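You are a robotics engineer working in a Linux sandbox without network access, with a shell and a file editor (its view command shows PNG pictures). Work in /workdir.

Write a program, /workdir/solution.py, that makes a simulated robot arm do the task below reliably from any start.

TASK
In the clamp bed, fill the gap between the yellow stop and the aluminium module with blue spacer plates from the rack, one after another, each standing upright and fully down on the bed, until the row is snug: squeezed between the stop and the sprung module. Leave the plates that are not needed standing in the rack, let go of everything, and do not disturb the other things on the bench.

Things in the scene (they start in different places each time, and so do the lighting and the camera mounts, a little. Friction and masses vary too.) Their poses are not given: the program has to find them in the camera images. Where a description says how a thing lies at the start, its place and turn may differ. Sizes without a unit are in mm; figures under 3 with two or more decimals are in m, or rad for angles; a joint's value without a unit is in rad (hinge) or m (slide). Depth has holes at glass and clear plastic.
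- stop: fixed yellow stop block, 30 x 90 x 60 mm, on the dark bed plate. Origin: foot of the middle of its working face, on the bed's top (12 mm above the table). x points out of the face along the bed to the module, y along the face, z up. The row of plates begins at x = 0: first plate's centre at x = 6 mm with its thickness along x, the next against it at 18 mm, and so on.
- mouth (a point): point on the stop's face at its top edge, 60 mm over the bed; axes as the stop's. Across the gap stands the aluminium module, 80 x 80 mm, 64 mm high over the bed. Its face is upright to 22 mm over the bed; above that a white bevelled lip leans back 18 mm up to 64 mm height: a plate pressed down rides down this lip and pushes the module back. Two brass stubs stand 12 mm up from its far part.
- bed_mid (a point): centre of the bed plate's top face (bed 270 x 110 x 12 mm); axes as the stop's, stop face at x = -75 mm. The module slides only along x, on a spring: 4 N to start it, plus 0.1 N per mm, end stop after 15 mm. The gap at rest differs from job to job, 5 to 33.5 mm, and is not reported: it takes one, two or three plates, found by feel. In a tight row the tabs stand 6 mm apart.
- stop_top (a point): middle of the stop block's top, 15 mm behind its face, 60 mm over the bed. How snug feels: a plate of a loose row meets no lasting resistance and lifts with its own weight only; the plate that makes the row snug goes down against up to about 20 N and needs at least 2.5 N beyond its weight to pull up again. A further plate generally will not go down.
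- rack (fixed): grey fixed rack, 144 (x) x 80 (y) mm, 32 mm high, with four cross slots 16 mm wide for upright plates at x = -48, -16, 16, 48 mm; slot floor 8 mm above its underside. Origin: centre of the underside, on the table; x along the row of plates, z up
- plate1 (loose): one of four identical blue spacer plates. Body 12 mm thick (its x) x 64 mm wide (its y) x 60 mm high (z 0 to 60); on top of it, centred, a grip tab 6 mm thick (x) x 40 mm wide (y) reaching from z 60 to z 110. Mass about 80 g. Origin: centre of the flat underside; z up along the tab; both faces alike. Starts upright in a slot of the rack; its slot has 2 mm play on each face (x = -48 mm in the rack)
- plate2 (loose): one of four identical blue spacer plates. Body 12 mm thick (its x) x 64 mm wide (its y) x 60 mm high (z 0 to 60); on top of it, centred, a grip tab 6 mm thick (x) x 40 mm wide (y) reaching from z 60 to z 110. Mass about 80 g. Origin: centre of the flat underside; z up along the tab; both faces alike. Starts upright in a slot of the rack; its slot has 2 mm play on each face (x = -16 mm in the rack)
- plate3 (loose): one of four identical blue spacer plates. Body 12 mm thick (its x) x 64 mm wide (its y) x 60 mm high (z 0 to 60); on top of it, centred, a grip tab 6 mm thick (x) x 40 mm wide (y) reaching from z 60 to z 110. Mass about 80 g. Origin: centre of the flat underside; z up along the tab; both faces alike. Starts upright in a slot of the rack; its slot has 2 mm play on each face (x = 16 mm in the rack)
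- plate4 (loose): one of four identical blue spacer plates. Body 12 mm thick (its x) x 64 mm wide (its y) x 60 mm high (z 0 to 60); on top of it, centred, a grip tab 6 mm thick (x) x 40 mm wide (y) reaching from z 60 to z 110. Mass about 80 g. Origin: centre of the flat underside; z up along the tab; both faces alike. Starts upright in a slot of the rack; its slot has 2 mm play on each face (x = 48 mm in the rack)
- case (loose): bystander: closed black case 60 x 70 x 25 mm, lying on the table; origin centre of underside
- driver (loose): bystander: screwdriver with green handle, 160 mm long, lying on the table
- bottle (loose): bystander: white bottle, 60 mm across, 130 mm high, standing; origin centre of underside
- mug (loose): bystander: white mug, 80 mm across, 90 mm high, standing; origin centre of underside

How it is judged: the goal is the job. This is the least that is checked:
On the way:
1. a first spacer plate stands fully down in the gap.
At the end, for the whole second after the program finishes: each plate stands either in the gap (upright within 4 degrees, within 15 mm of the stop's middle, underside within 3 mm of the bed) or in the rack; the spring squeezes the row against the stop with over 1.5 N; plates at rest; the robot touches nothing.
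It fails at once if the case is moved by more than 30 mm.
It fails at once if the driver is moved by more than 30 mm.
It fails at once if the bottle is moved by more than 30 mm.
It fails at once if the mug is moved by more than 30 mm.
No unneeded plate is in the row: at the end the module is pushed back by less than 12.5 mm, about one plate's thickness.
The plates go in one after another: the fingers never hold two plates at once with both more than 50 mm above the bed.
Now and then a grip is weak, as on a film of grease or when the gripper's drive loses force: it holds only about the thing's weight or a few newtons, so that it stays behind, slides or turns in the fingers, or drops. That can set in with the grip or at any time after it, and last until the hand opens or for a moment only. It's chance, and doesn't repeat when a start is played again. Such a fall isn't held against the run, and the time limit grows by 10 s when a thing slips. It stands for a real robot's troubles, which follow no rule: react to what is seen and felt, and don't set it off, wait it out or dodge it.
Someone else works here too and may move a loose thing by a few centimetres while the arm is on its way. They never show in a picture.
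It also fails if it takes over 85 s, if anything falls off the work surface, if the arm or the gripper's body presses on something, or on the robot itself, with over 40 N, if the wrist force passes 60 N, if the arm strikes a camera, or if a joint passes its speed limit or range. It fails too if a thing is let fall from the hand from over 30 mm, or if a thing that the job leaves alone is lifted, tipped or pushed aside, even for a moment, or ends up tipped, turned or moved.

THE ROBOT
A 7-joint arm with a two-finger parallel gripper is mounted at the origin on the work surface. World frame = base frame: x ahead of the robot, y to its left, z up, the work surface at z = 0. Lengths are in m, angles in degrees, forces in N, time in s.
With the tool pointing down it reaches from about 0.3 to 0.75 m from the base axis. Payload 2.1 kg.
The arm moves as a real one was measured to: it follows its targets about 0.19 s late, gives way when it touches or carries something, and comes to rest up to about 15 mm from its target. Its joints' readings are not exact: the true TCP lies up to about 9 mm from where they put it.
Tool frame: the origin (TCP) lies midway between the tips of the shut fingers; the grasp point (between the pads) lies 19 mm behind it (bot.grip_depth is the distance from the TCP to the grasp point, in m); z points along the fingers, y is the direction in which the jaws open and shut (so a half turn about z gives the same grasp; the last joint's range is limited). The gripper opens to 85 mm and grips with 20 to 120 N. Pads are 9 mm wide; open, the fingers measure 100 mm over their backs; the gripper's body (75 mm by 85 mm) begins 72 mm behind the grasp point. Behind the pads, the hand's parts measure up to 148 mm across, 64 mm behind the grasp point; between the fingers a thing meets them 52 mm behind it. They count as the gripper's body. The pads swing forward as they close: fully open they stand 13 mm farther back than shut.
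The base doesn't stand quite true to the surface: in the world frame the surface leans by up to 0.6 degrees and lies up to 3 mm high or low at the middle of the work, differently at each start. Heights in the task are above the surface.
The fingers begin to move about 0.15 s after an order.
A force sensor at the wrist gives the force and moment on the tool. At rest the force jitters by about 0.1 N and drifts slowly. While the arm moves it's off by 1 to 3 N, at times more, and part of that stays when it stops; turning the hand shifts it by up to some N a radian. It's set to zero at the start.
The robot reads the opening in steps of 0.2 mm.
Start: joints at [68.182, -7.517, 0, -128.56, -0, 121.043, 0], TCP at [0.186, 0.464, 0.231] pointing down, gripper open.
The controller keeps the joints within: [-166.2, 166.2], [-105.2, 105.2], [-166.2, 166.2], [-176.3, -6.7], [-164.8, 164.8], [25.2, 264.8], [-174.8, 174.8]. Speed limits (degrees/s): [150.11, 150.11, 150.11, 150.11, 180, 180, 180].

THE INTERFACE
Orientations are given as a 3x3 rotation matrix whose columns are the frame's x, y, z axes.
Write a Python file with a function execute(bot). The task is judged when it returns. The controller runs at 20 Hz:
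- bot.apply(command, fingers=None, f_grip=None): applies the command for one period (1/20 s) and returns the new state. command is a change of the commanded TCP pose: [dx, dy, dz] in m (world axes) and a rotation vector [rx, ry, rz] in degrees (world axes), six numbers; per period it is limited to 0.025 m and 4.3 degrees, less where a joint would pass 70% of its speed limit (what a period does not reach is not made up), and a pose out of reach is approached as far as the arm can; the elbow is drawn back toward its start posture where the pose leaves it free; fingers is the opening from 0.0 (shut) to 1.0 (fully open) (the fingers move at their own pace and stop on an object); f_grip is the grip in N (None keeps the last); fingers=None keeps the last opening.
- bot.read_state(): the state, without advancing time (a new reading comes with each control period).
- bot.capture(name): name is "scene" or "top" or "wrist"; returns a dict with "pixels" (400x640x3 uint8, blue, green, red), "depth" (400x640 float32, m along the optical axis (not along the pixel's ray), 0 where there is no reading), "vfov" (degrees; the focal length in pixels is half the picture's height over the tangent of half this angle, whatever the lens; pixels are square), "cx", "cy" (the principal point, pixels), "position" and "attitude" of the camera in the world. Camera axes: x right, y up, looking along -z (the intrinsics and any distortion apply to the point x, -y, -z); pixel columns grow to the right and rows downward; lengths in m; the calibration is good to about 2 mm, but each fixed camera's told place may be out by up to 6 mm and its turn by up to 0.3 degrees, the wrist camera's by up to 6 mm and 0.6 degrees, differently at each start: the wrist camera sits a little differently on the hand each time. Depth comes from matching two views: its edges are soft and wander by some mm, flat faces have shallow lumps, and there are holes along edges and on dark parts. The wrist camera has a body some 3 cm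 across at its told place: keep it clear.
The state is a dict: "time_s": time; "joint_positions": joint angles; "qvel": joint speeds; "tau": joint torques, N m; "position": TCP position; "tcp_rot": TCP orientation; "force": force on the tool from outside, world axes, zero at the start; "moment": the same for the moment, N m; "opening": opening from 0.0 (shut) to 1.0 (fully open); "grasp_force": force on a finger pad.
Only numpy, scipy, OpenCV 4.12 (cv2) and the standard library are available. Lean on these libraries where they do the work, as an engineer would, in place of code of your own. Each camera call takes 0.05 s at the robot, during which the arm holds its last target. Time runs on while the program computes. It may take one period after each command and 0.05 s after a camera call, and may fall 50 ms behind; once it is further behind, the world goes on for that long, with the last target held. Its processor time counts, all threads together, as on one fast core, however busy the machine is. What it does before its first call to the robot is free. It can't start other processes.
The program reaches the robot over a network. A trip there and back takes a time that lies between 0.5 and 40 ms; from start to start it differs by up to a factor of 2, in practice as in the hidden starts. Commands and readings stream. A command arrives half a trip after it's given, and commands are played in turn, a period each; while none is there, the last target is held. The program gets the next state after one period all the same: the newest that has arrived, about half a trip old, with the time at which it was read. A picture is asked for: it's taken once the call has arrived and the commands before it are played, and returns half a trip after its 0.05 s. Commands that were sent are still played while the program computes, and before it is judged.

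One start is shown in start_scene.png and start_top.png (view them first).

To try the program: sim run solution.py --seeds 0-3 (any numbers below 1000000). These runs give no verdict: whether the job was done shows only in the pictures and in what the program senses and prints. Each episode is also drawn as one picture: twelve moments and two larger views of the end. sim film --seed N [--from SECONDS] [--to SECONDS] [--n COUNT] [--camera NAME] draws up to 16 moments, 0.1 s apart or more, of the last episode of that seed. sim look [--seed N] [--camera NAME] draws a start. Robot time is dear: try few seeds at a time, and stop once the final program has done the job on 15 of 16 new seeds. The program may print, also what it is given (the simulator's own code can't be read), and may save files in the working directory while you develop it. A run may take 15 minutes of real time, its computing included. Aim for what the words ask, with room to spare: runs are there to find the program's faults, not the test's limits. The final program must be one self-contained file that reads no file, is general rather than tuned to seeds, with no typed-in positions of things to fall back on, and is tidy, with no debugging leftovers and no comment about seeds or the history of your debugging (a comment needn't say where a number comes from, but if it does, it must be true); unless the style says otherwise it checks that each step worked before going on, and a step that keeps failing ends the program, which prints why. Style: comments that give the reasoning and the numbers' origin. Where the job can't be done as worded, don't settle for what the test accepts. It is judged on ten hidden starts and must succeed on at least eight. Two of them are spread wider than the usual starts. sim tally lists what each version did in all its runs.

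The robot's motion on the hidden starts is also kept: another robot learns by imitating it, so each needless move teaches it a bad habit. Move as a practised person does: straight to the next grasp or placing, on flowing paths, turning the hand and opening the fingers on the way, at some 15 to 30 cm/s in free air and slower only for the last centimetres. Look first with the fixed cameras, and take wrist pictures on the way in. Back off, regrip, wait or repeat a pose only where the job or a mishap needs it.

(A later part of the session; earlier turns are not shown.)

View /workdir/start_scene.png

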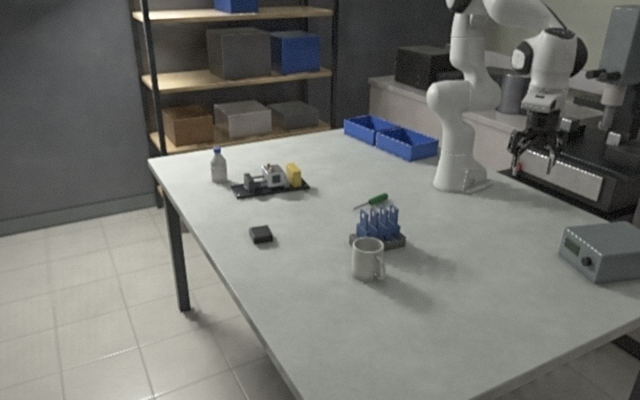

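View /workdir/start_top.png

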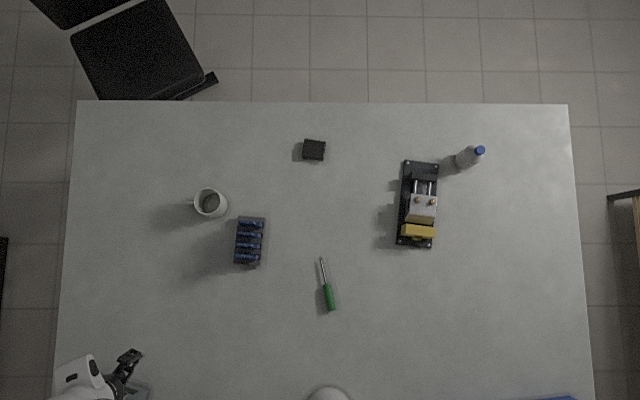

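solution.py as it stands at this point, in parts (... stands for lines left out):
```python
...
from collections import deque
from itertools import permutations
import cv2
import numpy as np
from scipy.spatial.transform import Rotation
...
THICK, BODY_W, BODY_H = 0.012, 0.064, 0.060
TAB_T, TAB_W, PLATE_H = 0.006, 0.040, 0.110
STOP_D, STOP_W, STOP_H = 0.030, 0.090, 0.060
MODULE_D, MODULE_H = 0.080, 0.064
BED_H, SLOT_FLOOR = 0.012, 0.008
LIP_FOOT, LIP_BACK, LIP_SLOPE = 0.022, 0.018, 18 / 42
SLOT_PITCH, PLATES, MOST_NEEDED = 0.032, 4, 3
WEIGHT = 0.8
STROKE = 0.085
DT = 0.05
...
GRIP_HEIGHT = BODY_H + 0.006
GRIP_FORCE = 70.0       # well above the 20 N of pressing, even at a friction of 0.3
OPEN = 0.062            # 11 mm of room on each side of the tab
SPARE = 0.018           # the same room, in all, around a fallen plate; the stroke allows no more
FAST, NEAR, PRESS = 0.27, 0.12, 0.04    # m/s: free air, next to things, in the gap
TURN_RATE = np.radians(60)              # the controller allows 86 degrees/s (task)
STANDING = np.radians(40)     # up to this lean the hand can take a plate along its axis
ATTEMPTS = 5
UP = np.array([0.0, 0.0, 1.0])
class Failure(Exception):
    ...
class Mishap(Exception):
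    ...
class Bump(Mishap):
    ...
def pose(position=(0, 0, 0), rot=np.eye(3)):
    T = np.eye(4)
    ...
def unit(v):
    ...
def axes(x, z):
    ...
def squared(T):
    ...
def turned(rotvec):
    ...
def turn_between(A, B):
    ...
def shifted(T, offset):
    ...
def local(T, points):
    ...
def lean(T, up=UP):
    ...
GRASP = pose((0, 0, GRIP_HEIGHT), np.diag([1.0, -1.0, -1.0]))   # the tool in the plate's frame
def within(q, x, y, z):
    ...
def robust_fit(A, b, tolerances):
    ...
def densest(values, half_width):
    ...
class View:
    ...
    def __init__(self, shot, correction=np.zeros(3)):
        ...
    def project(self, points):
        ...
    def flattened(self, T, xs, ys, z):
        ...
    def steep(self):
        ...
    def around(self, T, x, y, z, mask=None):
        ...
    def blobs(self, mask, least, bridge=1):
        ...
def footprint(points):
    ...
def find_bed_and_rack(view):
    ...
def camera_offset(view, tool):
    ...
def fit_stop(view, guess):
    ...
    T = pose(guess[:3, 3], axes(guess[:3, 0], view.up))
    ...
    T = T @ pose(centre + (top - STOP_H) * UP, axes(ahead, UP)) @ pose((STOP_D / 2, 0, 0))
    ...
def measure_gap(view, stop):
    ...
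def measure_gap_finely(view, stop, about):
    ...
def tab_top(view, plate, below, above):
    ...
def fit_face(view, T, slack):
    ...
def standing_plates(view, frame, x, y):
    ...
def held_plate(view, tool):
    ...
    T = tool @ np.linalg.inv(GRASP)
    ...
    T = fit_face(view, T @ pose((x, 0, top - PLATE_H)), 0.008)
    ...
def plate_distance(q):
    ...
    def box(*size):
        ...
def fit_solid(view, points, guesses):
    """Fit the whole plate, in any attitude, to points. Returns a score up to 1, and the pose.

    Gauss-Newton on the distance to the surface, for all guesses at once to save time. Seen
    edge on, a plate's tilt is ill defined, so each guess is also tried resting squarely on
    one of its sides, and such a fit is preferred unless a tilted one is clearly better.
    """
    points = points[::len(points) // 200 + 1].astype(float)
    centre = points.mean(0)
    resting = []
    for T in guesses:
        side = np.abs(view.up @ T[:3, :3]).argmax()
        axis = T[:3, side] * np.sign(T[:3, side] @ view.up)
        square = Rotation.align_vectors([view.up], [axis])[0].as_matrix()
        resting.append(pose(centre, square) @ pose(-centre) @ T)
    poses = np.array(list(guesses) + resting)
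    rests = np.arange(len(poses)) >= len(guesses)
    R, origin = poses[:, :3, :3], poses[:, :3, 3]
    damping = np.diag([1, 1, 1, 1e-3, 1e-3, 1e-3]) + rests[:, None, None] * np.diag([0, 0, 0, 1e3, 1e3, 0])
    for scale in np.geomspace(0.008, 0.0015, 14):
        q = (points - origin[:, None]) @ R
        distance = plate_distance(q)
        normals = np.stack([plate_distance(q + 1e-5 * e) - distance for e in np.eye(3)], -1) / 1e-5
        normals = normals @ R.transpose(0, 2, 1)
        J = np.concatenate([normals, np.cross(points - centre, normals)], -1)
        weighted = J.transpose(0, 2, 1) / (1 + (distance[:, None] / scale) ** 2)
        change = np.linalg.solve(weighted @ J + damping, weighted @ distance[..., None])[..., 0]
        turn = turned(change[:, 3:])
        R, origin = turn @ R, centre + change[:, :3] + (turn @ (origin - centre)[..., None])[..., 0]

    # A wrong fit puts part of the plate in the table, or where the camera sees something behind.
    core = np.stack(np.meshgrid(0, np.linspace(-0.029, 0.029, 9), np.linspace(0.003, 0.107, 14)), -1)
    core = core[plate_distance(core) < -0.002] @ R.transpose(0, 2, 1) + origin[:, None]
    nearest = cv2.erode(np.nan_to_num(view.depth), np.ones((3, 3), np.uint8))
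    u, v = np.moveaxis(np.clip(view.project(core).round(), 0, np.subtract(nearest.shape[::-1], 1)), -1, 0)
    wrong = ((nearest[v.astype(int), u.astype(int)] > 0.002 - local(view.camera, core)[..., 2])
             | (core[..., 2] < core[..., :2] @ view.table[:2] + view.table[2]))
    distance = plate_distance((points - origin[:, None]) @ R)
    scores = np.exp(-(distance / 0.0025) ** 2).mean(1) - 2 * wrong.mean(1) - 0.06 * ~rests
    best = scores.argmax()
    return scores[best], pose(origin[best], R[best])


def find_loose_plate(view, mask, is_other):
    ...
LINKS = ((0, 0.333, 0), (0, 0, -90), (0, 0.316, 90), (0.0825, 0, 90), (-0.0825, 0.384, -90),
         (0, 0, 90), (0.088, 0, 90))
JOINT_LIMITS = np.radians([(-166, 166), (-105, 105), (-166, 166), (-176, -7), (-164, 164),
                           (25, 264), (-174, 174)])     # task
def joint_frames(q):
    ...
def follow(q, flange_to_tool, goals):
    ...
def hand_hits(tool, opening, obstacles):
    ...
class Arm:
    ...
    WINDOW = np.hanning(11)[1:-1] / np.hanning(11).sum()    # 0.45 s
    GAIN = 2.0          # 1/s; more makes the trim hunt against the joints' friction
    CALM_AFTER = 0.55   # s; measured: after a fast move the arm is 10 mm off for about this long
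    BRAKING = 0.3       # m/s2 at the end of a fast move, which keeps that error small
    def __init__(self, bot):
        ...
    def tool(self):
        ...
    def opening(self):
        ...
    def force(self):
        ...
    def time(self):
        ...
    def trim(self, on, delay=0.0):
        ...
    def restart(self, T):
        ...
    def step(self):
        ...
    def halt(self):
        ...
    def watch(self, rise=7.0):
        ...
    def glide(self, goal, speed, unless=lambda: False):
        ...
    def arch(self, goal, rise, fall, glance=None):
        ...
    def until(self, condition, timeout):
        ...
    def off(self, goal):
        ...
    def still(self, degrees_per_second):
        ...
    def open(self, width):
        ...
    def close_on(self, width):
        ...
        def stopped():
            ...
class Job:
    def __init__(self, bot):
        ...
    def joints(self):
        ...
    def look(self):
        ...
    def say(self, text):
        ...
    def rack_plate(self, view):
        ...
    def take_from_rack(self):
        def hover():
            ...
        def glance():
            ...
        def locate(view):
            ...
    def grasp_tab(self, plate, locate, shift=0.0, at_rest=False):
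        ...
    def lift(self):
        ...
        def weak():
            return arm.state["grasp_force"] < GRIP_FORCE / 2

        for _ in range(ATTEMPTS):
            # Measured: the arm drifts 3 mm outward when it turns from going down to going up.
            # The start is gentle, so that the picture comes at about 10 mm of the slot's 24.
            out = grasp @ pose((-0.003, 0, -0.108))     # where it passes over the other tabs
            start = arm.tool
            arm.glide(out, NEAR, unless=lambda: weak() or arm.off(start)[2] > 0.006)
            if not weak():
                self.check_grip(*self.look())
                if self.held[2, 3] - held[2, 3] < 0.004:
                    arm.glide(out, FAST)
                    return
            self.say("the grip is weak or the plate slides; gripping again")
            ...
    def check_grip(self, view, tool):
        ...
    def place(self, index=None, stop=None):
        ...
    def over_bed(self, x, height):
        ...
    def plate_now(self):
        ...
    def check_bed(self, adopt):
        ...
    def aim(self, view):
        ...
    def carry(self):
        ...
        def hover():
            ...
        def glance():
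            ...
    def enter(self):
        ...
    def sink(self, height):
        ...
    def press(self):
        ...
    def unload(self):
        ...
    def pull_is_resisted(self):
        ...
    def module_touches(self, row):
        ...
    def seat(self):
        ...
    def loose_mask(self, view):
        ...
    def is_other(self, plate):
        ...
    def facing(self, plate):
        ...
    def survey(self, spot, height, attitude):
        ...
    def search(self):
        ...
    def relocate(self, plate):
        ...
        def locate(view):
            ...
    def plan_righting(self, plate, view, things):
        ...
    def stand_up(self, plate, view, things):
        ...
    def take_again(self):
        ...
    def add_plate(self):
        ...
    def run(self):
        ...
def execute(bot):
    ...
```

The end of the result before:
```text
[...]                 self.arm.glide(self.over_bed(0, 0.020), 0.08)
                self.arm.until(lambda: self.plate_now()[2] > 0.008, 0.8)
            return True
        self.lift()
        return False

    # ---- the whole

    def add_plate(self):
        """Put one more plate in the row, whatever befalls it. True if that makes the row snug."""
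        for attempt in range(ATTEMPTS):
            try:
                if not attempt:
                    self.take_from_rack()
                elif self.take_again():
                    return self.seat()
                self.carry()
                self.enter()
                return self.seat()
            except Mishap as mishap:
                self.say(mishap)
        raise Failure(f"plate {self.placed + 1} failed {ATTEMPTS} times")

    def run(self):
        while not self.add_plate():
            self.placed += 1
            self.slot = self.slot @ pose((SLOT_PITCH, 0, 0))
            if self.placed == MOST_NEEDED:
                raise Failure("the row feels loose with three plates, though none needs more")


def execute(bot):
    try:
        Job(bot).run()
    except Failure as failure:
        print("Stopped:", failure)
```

```bash
cd /workdir && python3 - <<'E'
s=open('solution.py').read()
s=s.replace("""    damping = np.diag([1, 1, 1, 1e-3, 1e-3, 1e-3]) + rests[:, None, None] * np.diag([0, 0, 0, 1e3, 1e3, 0])
""","""    damping = (np.diag([1, 1, 1, 1e-3, 1e-3, 1e-3])
               + rests[:, None, None] * np.diag([0, 0, 0, 1e3, 1e3, 0]))
""")
s=s.replace("""    u, v = np.moveaxis(np.clip(view.project(core).round(), 0, np.subtract(nearest.shape[::-1], 1)), -1, 0)
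    wrong = ((nearest[v.astype(int), u.astype(int)] > 0.002 - local(view.camera, core)[..., 2])
""","""    uv = np.clip(view.project(core).round(), 0, np.subtract(nearest.shape[::-1], 1)).astype(int)
    wrong = ((nearest[uv[..., 1], uv[..., 0]] > 0.002 - local(view.camera, core)[..., 2])
""")
s=s.replace("so that the picture comes at about 10 mm of the slot's 24.","so that the picture comes early in the slot's 24 mm of depth.")
s=s.replace("""                    arm.glide(out, FAST)
                    return
""","""                    arm.glide(out, FAST)
                    return
""")
open('solution.py','w').write(s)
E
awk 'length>105' solution.py; python3 -m pyflakes solution.py; md5sum solution.py; sim run solution.py --seeds 100-103
```

```text
f8f2e99140cb9130093035ae63b8b118  solution.py
seed 100: ran (12.95 s)
  peaks (forces smoothed over 0.04 s; joint_speed as a share of its limit): {'wrist_N': 10.62, 'joint_speed': 0.29}
  printed:
     11.6 s: plate 1 is down against 5.8 N in a gap of 10.0 mm: the row is snug
seed 101: ran (11.72 s)
  peaks (forces smoothed over 0.04 s; joint_speed as a share of its limit): {'wrist_N': 10.67, 'joint_speed': 0.21}
  printed:
     10.4 s: plate 1 is down against 3.9 N in a gap of 10.7 mm: the row is snug
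seed 102: ran (12.96 s)
  peaks (forces smoothed over 0.04 s; joint_speed as a share of its limit): {'wrist_N': 10.02, 'joint_speed': 0.2}
  printed:
     11.5 s: plate 1 is down against 3.1 N in a gap of 11.7 mm: the row is snug
seed 103: ran (21.14 s)
  peaks (forces smoothed over 0.04 s; joint_speed as a share of its limit): {'wrist_N': 10.24, 'joint_speed': 0.2}
  printed:
      9.8 s: plate 1 is down against 0.9 N in a gap of 17.4 mm: the row is loose
     19.8 s: plate 2 is down against 6.0 N in a gap of 17.4 mm: the row is snug
seed 100 drawn, picture: /workdir/pics/film_65_100.png
seed 101 drawn, picture: /workdir/pics/film_65_101.png
seed 102 drawn, picture: /workdir/pics/film_65_102.png
seed 103 drawn, picture: /workdir/pics/film_65_103.png
4 run
```

View /workdir/pics/film_65_102.png

View /workdir/pics/film_65_103.png

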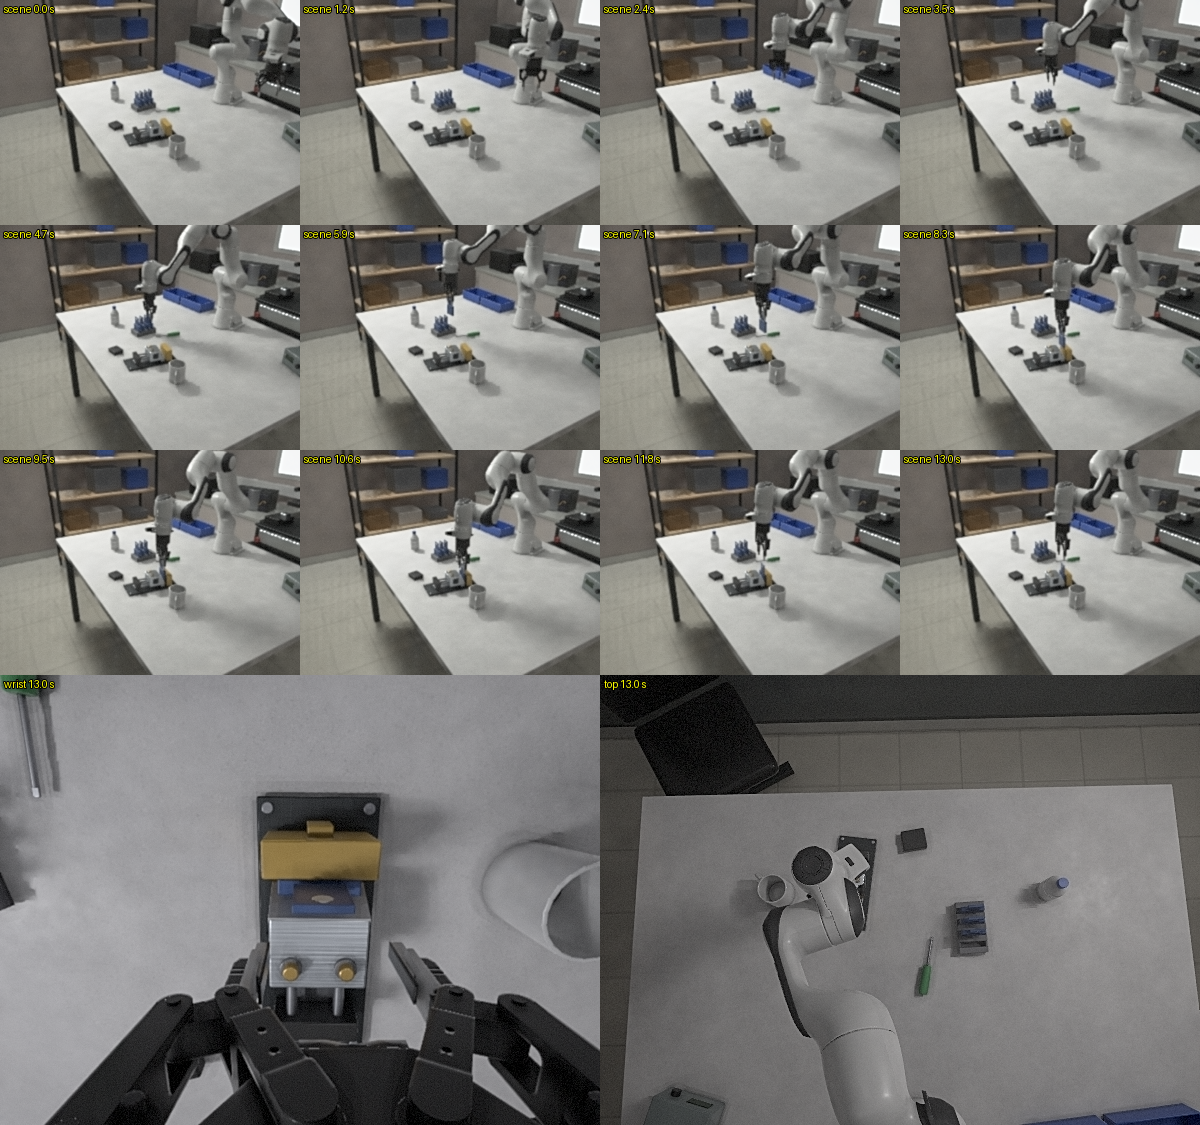

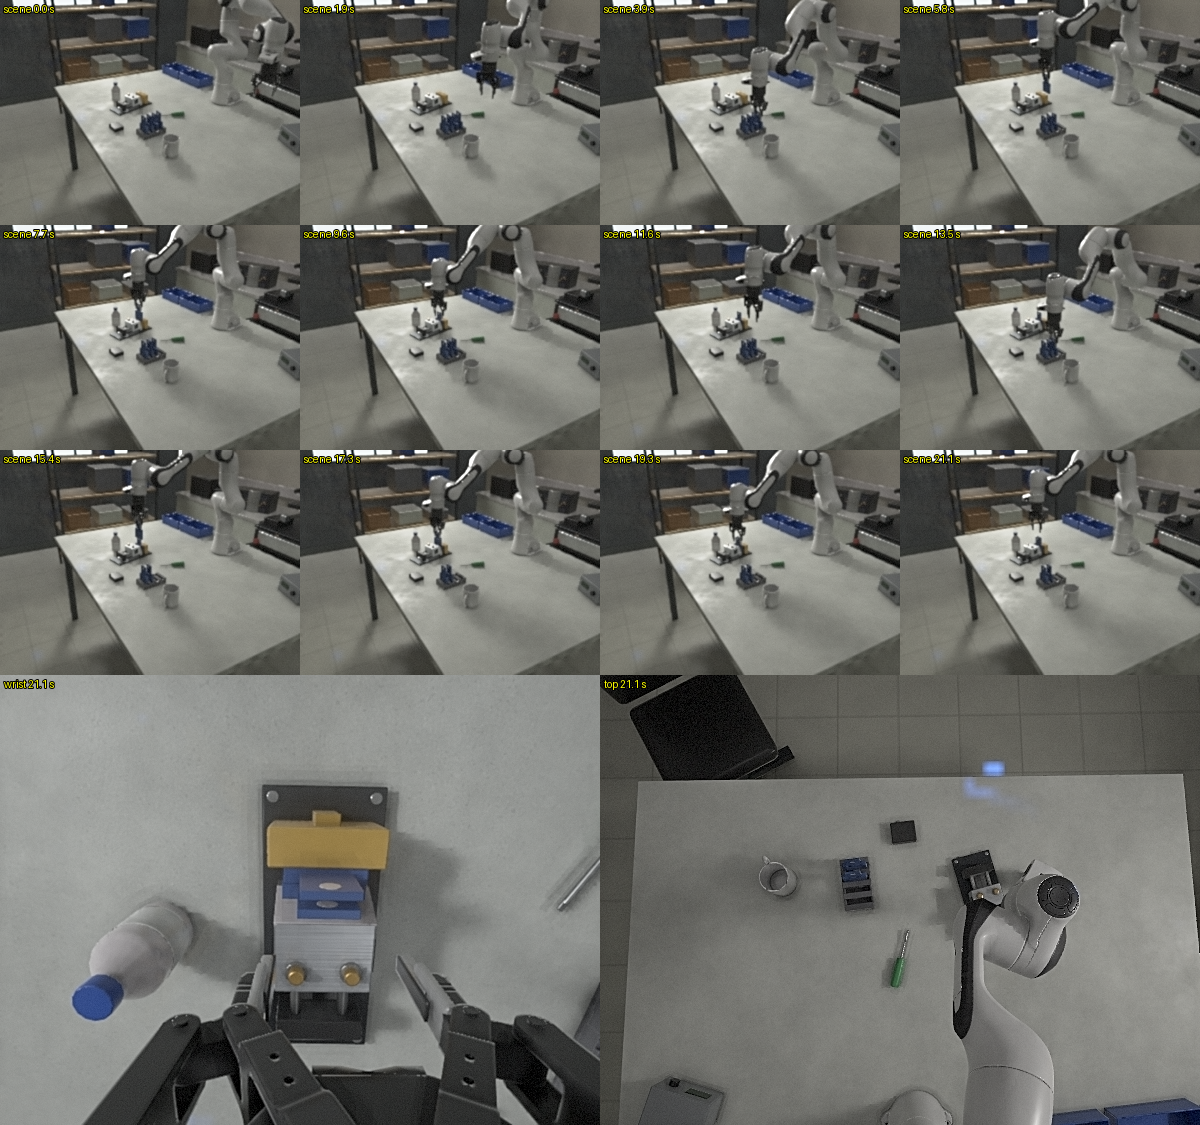

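```bash
cd /workdir && sim run solution.py --seeds 104-109
```

```text
seed 104: ran (32.52 s)
  peaks (forces smoothed over 0.04 s; joint_speed as a share of its limit): {'wrist_N': 9.53, 'joint_speed': 0.22}
  printed:
     12.2 s: plate 1 is down against -0.1 N in a gap of 28.4 mm: the row is loose
     15.5 s: the grip is weak or the plate slides; gripping again
     21.8 s: plate 2 is down against 0.2 N in a gap of 27.9 mm: the row is loose
     31.2 s: plate 3 is down against 6.5 N in a gap of 28.0 mm: the row is snug
seed 105: ran (23.98 s)
  peaks (forces smoothed over 0.04 s; joint_speed as a share of its limit): {'wrist_N': 11.65, 'joint_speed': 0.23}
  printed:
     11.6 s: plate 1 is down against 0.8 N in a gap of 12.7 mm: the row is loose
     22.6 s: plate 2 is down against 7.2 N in a gap of 12.7 mm: the row is snug
seed 106: ran (12.51 s)
  peaks (forces smoothed over 0.04 s; joint_speed as a share of its limit): {'wrist_N': 10.23, 'joint_speed': 0.48}
  printed:
     11.2 s: plate 1 is down against 5.9 N in a gap of 6.8 mm: the row is snug
seed 107: ran (32.85 s)
  peaks (forces smoothed over 0.04 s; joint_speed as a share of its limit): {'wrist_N': 10.31, 'joint_speed': 0.21}
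  printed:
     13.0 s: plate 1 is down against -0.0 N in a gap of nan mm: the row is loose
     21.8 s: plate 2 is down against 0.1 N in a gap of 27.2 mm: the row is loose
     31.5 s: plate 3 is down against 6.3 N in a gap of 27.7 mm: the row is snug
seed 108: ran (23.36 s)
  peaks (forces smoothed over 0.04 s; joint_speed as a share of its limit): {'wrist_N': 10.96, 'joint_speed': 0.26}
  printed:
     11.6 s: plate 1 is down against 0.2 N in a gap of 22.5 mm: the row is loose
     22.0 s: plate 2 is down against 6.0 N in a gap of 22.5 mm: the row is snug
seed 109: ran (30.47 s)
  peaks (forces smoothed over 0.04 s; joint_speed as a share of its limit): {'wrist_N': 9.96, 'joint_speed': 0.16}
  printed:
     10.0 s: plate 1 is down against 0.4 N in a gap of 33.6 mm: the row is loose
     19.2 s: plate 2 is down against 0.2 N in a gap of 33.3 mm: the row is loose
     29.1 s: plate 3 is down against 6.3 N in a gap of 33.3 mm: the row is snug
seed 104 drawn, picture: /workdir/pics/film_71_104.png
seed 105 drawn, picture: /workdir/pics/film_71_105.png
seed 106 drawn, picture: /workdir/pics/film_71_106.png
seed 107 drawn, picture: /workdir/pics/film_71_107.png
seed 108 drawn, picture: /workdir/pics/film_71_108.png
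seed 109 drawn, picture: /workdir/pics/film_71_109.png
6 run
```

View /workdir/pics/film_71_107.png

View /workdir/pics/film_71_105.png

View /workdir/pics/film_71_104.png

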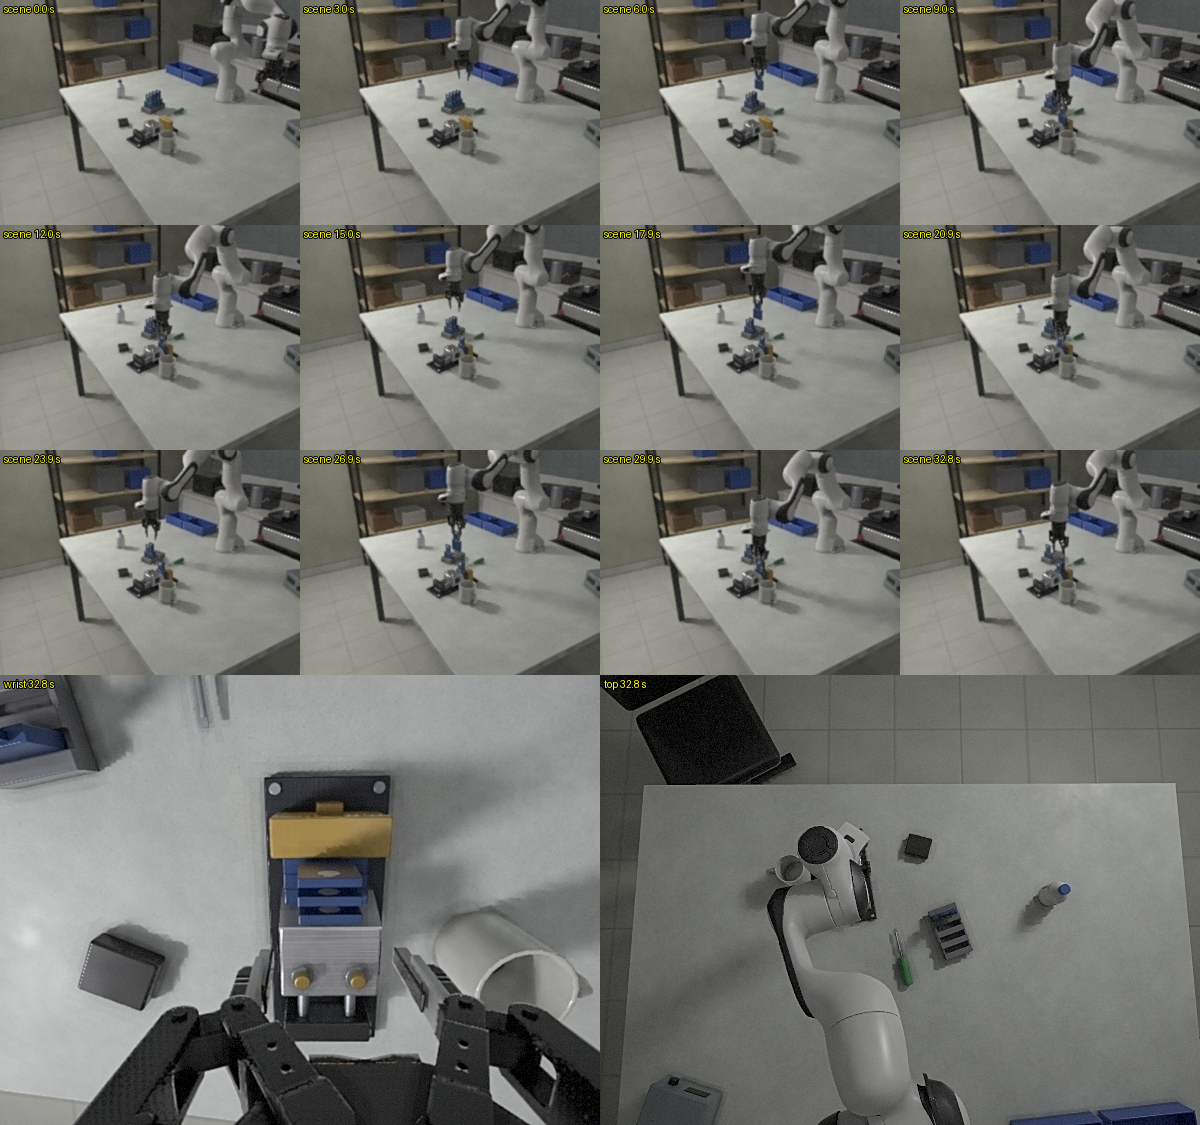

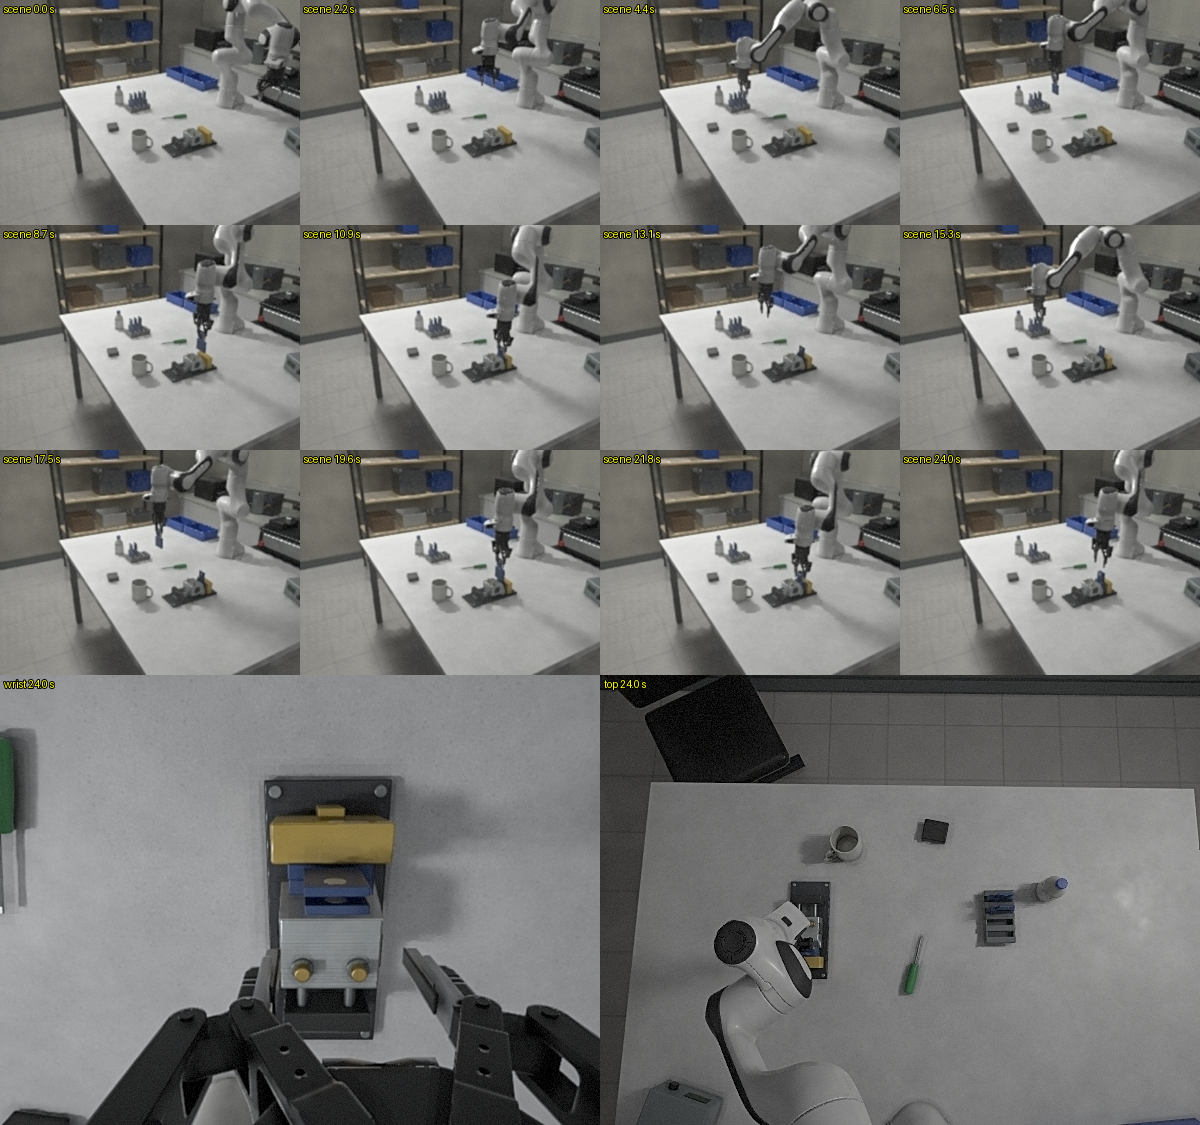

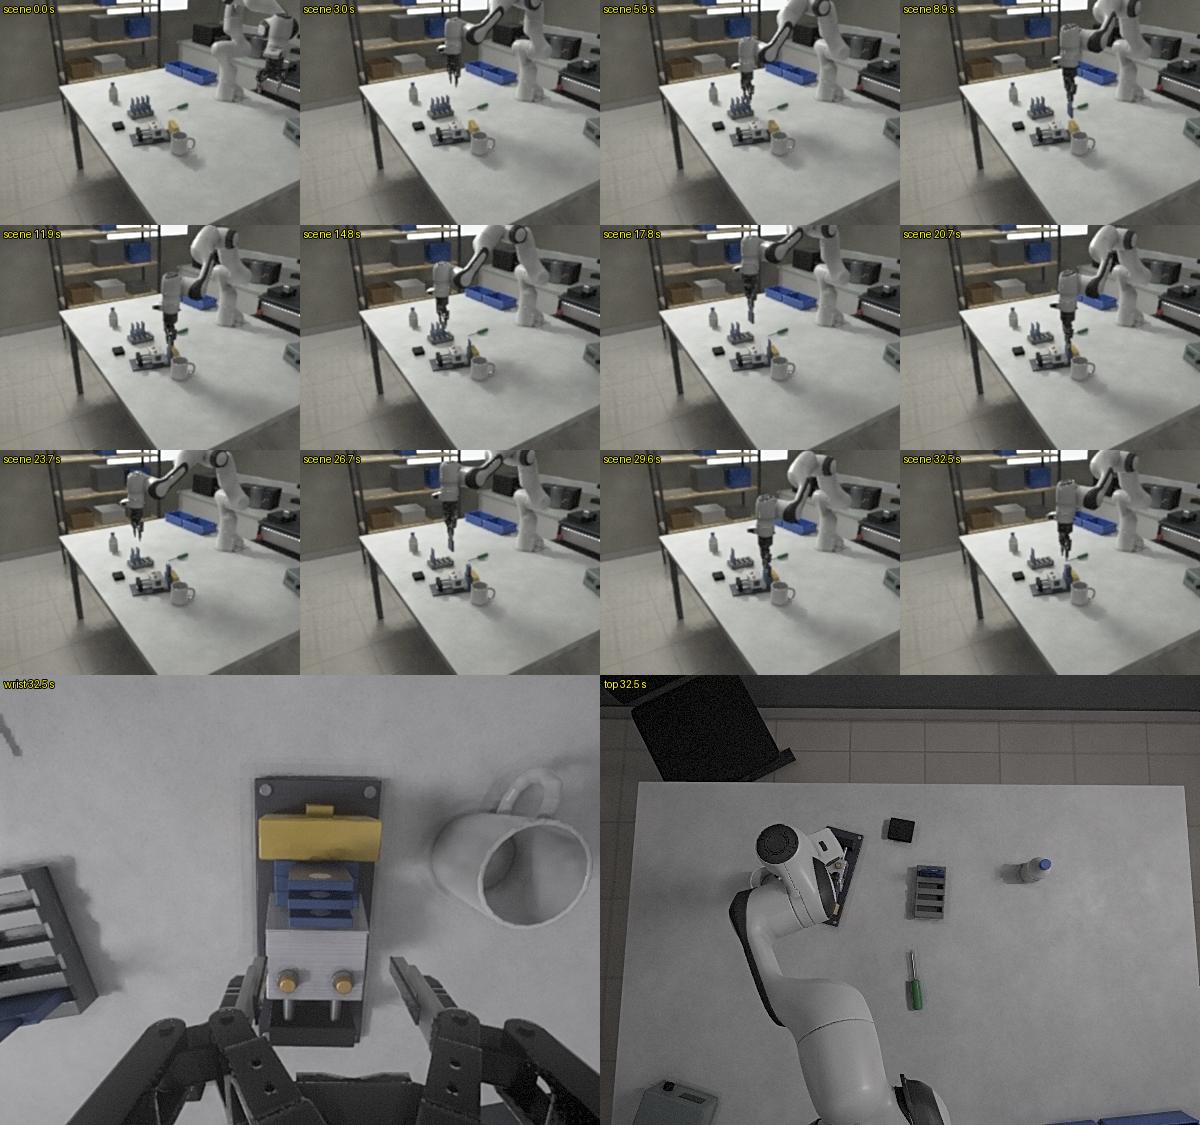

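```bash
cd /workdir && sim run solution.py --seeds 110-115
```

```text
seed 110: ran (20.56 s)
  peaks (forces smoothed over 0.04 s; joint_speed as a share of its limit): {'wrist_N': 10.76, 'joint_speed': 0.23}
  printed:
      9.5 s: plate 1 is down against 0.2 N in a gap of 17.0 mm: the row is loose
     12.4 s: the grip is weak or the plate slides; gripping again
     19.2 s: plate 2 is down against 5.6 N in a gap of 17.3 mm: the row is snug
seed 111: ran (12.42 s)
  peaks (forces smoothed over 0.04 s; joint_speed as a share of its limit): {'wrist_N': 11.0, 'joint_speed': 0.22}
  printed:
     11.1 s: plate 1 is down against 5.9 N in a gap of 10.7 mm: the row is snug
seed 112: ran (31.56 s)
  peaks (forces smoothed over 0.04 s; joint_speed as a share of its limit): {'wrist_N': 11.71, 'joint_speed': 0.21}
  printed:
     10.9 s: plate 1 is down against 0.2 N in a gap of 25.5 mm: the row is loose
     20.2 s: plate 2 is down against 0.4 N in a gap of 25.5 mm: the row is loose
     30.2 s: plate 3 is down against 6.4 N in a gap of 25.5 mm: the row is snug
seed 113: ran (30.1 s)
  peaks (forces smoothed over 0.04 s; joint_speed as a share of its limit): {'wrist_N': 10.74, 'joint_speed': 0.2}
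  printed:
     10.0 s: plate 1 is down against 0.6 N in a gap of 24.8 mm: the row is loose
     18.6 s: plate 2 is down against 0.3 N in a gap of 24.9 mm: the row is loose
     21.7 s: the grip is weak or the plate slides; gripping again
     28.7 s: plate 3 is down against 5.7 N in a gap of 24.9 mm: the row is snug
seed 114: ran (11.12 s)
  peaks (forces smoothed over 0.04 s; joint_speed as a share of its limit): {'wrist_N': 12.38, 'joint_speed': 0.23}
  printed:
      9.8 s: plate 1 is down against 5.8 N in a gap of 8.4 mm: the row is snug
seed 115: ran (1.66 s)
  peaks (forces smoothed over 0.04 s; joint_speed as a share of its limit): {'wrist_N': 0.03, 'joint_speed': 0.0}
  printed:
    Stopped: the top camera does not show the stop and the rack
seed 110 drawn, picture: /workdir/pics/film_77_110.png
seed 111 drawn, picture: /workdir/pics/film_77_111.png
seed 112 drawn, picture: /workdir/pics/film_77_112.png
seed 113 drawn, picture: /workdir/pics/film_77_113.png
seed 114 drawn, picture: /workdir/pics/film_77_114.png
6 run
```

```bash
cd /workdir && sim look --seed 115 --camera top; sim look --seed 115 --camera scene; ls; ls d | head -80
```

```text
picture: /workdir/pics/look_1.png
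picture: /workdir/pics/look_2.png
a.png
a0.png
a1.png
b.png
bench.py
cal.py
d
dev.py
dev_early.py
dev_gap.py
dev_late.py
dev_lift.py
dev_mid.py
dev_mouth.py
dev_stay.py
go.sh
grab.py
h.py
h_drop.py
idn.py
idn2.py
lg.py
mk.py
mo.py
o_gap.txt
o_lift.txt
o_mouth.txt
o_stay.txt
pics
solution.py
start_scene.png
start_top.png
survey.py
t1.py
t10.py
t11.py
t12.py
t13.py
t14.py
t2.py
t3.py
t4.py
t5.py
t6.py
t7.py
t8.py
t9.py
tr.py
tune.py
v.py
v2.py
v_dbg.py
c_1799215378615.pkl
g_1799215093908.pkl
g_1799215093976.pkl
g_1799215094102.pkl
g_1799215094600.pkl
g_1799215100514.pkl
g_1799215100862.pkl
g_1799217195363.pkl
g_1799217195443.pkl
g_1799217195476.pkl
g_1799217195745.pkl
g_1799217205494.pkl
g_1799217205859.pkl
g_1799217205927.pkl
g_1799217205963.pkl
g_1799217215686.pkl
g_1799217215879.pkl
g_1799217216148.pkl
g_1799217216298.pkl
g_1799217225772.pkl
g_1799217225799.pkl
g_1799217226196.pkl
g_1799217226884.pkl
g_1799217234797.pkl
g_1799217235301.pkl
g_1799217235352.pkl
g_1799217235408.pkl
r_215653489.pkl
r_216005348.pkl
r_216060742.pkl
r_216359416.pkl
r_216409144.pkl
r_216435091.pkl
r_216468755.pkl
r_216703117.pkl
r_216942914.pkl
r_217007589.pkl
r_217059292.pkl
r_217062186.pkl
r_217066256.pkl
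r_217095241.pkl
r_217139893.pkl
r_217398394.pkl
r_217554857.pkl
r_217680728.pkl
r_217724684.pkl
r_217865310.pkl
r_217975252.pkl
r_218099154.pkl
r_218152732.pkl
r_218251079.pkl
r_218347599.pkl
r_218396221.pkl
r_218464498.pkl
r_218587728.pkl
r_218747484.pkl
r_218895917.pkl
r_218999619.pkl
r_219084170.pkl
s_1799215188125.pkl
s_1799215188282.pkl
```

View /workdir/pics/look_1.png

View /workdir/pics/look_2.png

```bash
cd /workdir && cat grab.py; echo ----; cat t12.py; echo ----; cat t13.py; echo ---; cat t14.py; sim --help
```

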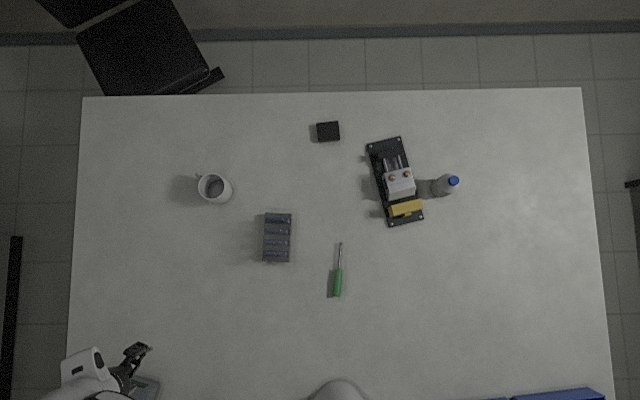

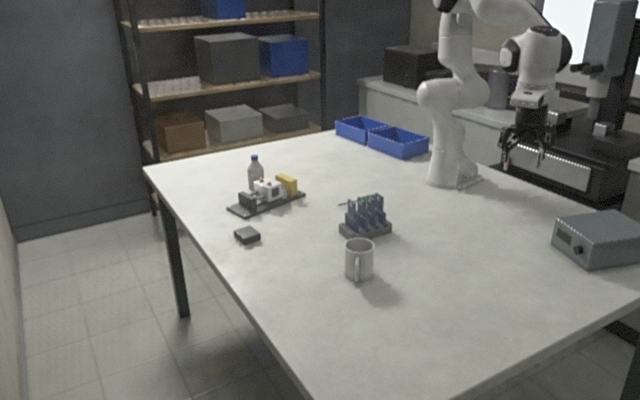

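```text
import numpy as np, pickle, time, os
def execute(bot):
    s=bot.read_state()
    out={'s':s}
    for n in ['top','scene','wrist']:
        out[n]=bot.capture(n)
        print(n,{k:v for k,v in out[n].items() if k not in('pixels','depth')})
    print(s, bot.grip_depth, [a for a in dir(bot) if not a.startswith('_')])
    pickle.dump(out,open('/workdir/d/g_%d.pkl'%(time.time()*1000),'wb'))
----
import pickle,glob,sys
from solution import *
np.set_printoptions(precision=3,suppress=True,linewidth=200)
log,caps=pickle.load(open('d/r_217007589.pkl','rb'));v=View(caps[1][1])
for m,l,b in[(v.yellow&(v.height>.05)&(v.height<.095),30,1),(v.blue&(v.height>.03)&(v.height<.13),30,7)]:
    for bl in v.blobs(m,l,b): print(len(bl[0]),footprint(v.points[bl]))
im=v.pixels.copy();im[v.blue&(v.height>.03)]=(0,0,255);im[v.yellow&(v.height>.05)]=(0,255,0)
cv2.imwrite('a.png',cv2.resize(np.vstack([v.pixels,im]),None,fx=2,fy=2))
----
import pickle,glob,sys
from solution import *
def tops():
    for f in sorted(glob.glob('d/g_*')): o=pickle.load(open(f,'rb'));yield o['top'],o['wrist'],o['s']
    for f in sorted(glob.glob('d/r_2170*')+glob.glob('d/r_2171*')): c=pickle.load(open(f,'rb'))[1];yield c[1][1],c[0][1],c[0][2]
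if __name__=='__main__':
  ims=[]
  for t,w,s in tops():
    v=View(t);tab=np.median(v.pixels[abs(v.height)<.005][::20],0);n=cv2.blur(v.pixels,(3,3))/tab;b=(n[...,0]-n[...,2])/(n.mean(2)+.05);b[~(v.height>.015)]=0
    m=cv2.applyColorMap(np.clip(b*255/.8+128,0,255).astype(np.uint8),cv2.COLORMAP_TURBO)
    ims.append(np.hstack([v.pixels[130:330,170:510],m[130:330,170:510]]))
  while len(ims)%3: ims.append(ims[0]*0)
  cv2.imwrite('a.png',np.vstack([np.hstack(ims[i:i+3]) for i in range(0,len(ims),3)]))
---
from t13 import *
from t10 import job
import time
np.set_printoptions(precision=1,suppress=True,linewidth=200)
ims=[]
for t,w,s in tops():
    t0=time.time();v=View(t);r=find_bed_and_rack(v);dt=time.time()-t0
    print(r is not None and [(T[:2,3]*1e3,round(np.degrees(np.arctan2(T[1,0],T[0,0])))) for T in r],round(dt,3),camera_offset(View(w),pose(s['position'],s['tcp_rot']))*1e3)
    im=v.pixels.copy()
    for T,(x0,x1,y,z) in zip(r,[(-.06,.21,.055,0),(-.072,.072,.04,.032)]):
        o=np.array([[x0,-y,z],[x1,-y,z],[x1,y,z],[x0,y,z]]);cv2.polylines(im,[v.project(o@T[:3,:3].T+T[:3,3]).round().astype(np.int32)],True,(0,255,0))
    ims.append(im[110:330,170:510])
while len(ims)%6: ims.append(ims[0]*0)
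cv2.imwrite('a.png',np.vstack([np.hstack(ims[i:i+6]) for i in range(0,len(ims),6)]))
for f in sorted(glob.glob('d/r_2170*')+glob.glob('d/r_2164*')):
    j,caps,look=job(f);o=[]
    for n,c,s in caps[2:]:
        if n!='wrist': continue
        v,tool=look(c)
        if np.linalg.norm((s['position']-j.stop[:3,3])[:2])<.16:
            T=fit_stop(v,j.stop);g=T is not None and measure_gap(v,T)
            o.append((g and round(g*1e3,1),)+tuple(None if (x:=tab_top(v,j.place(k,T),.01,.055)) is None else round(x*1e3) for k in range(3)))
    print(o)
usage: sim [-h] {run,look,film,tally} ...

positional arguments:
  {run,look,film,tally}

options:
  -h, --help            show this help message and exit
```

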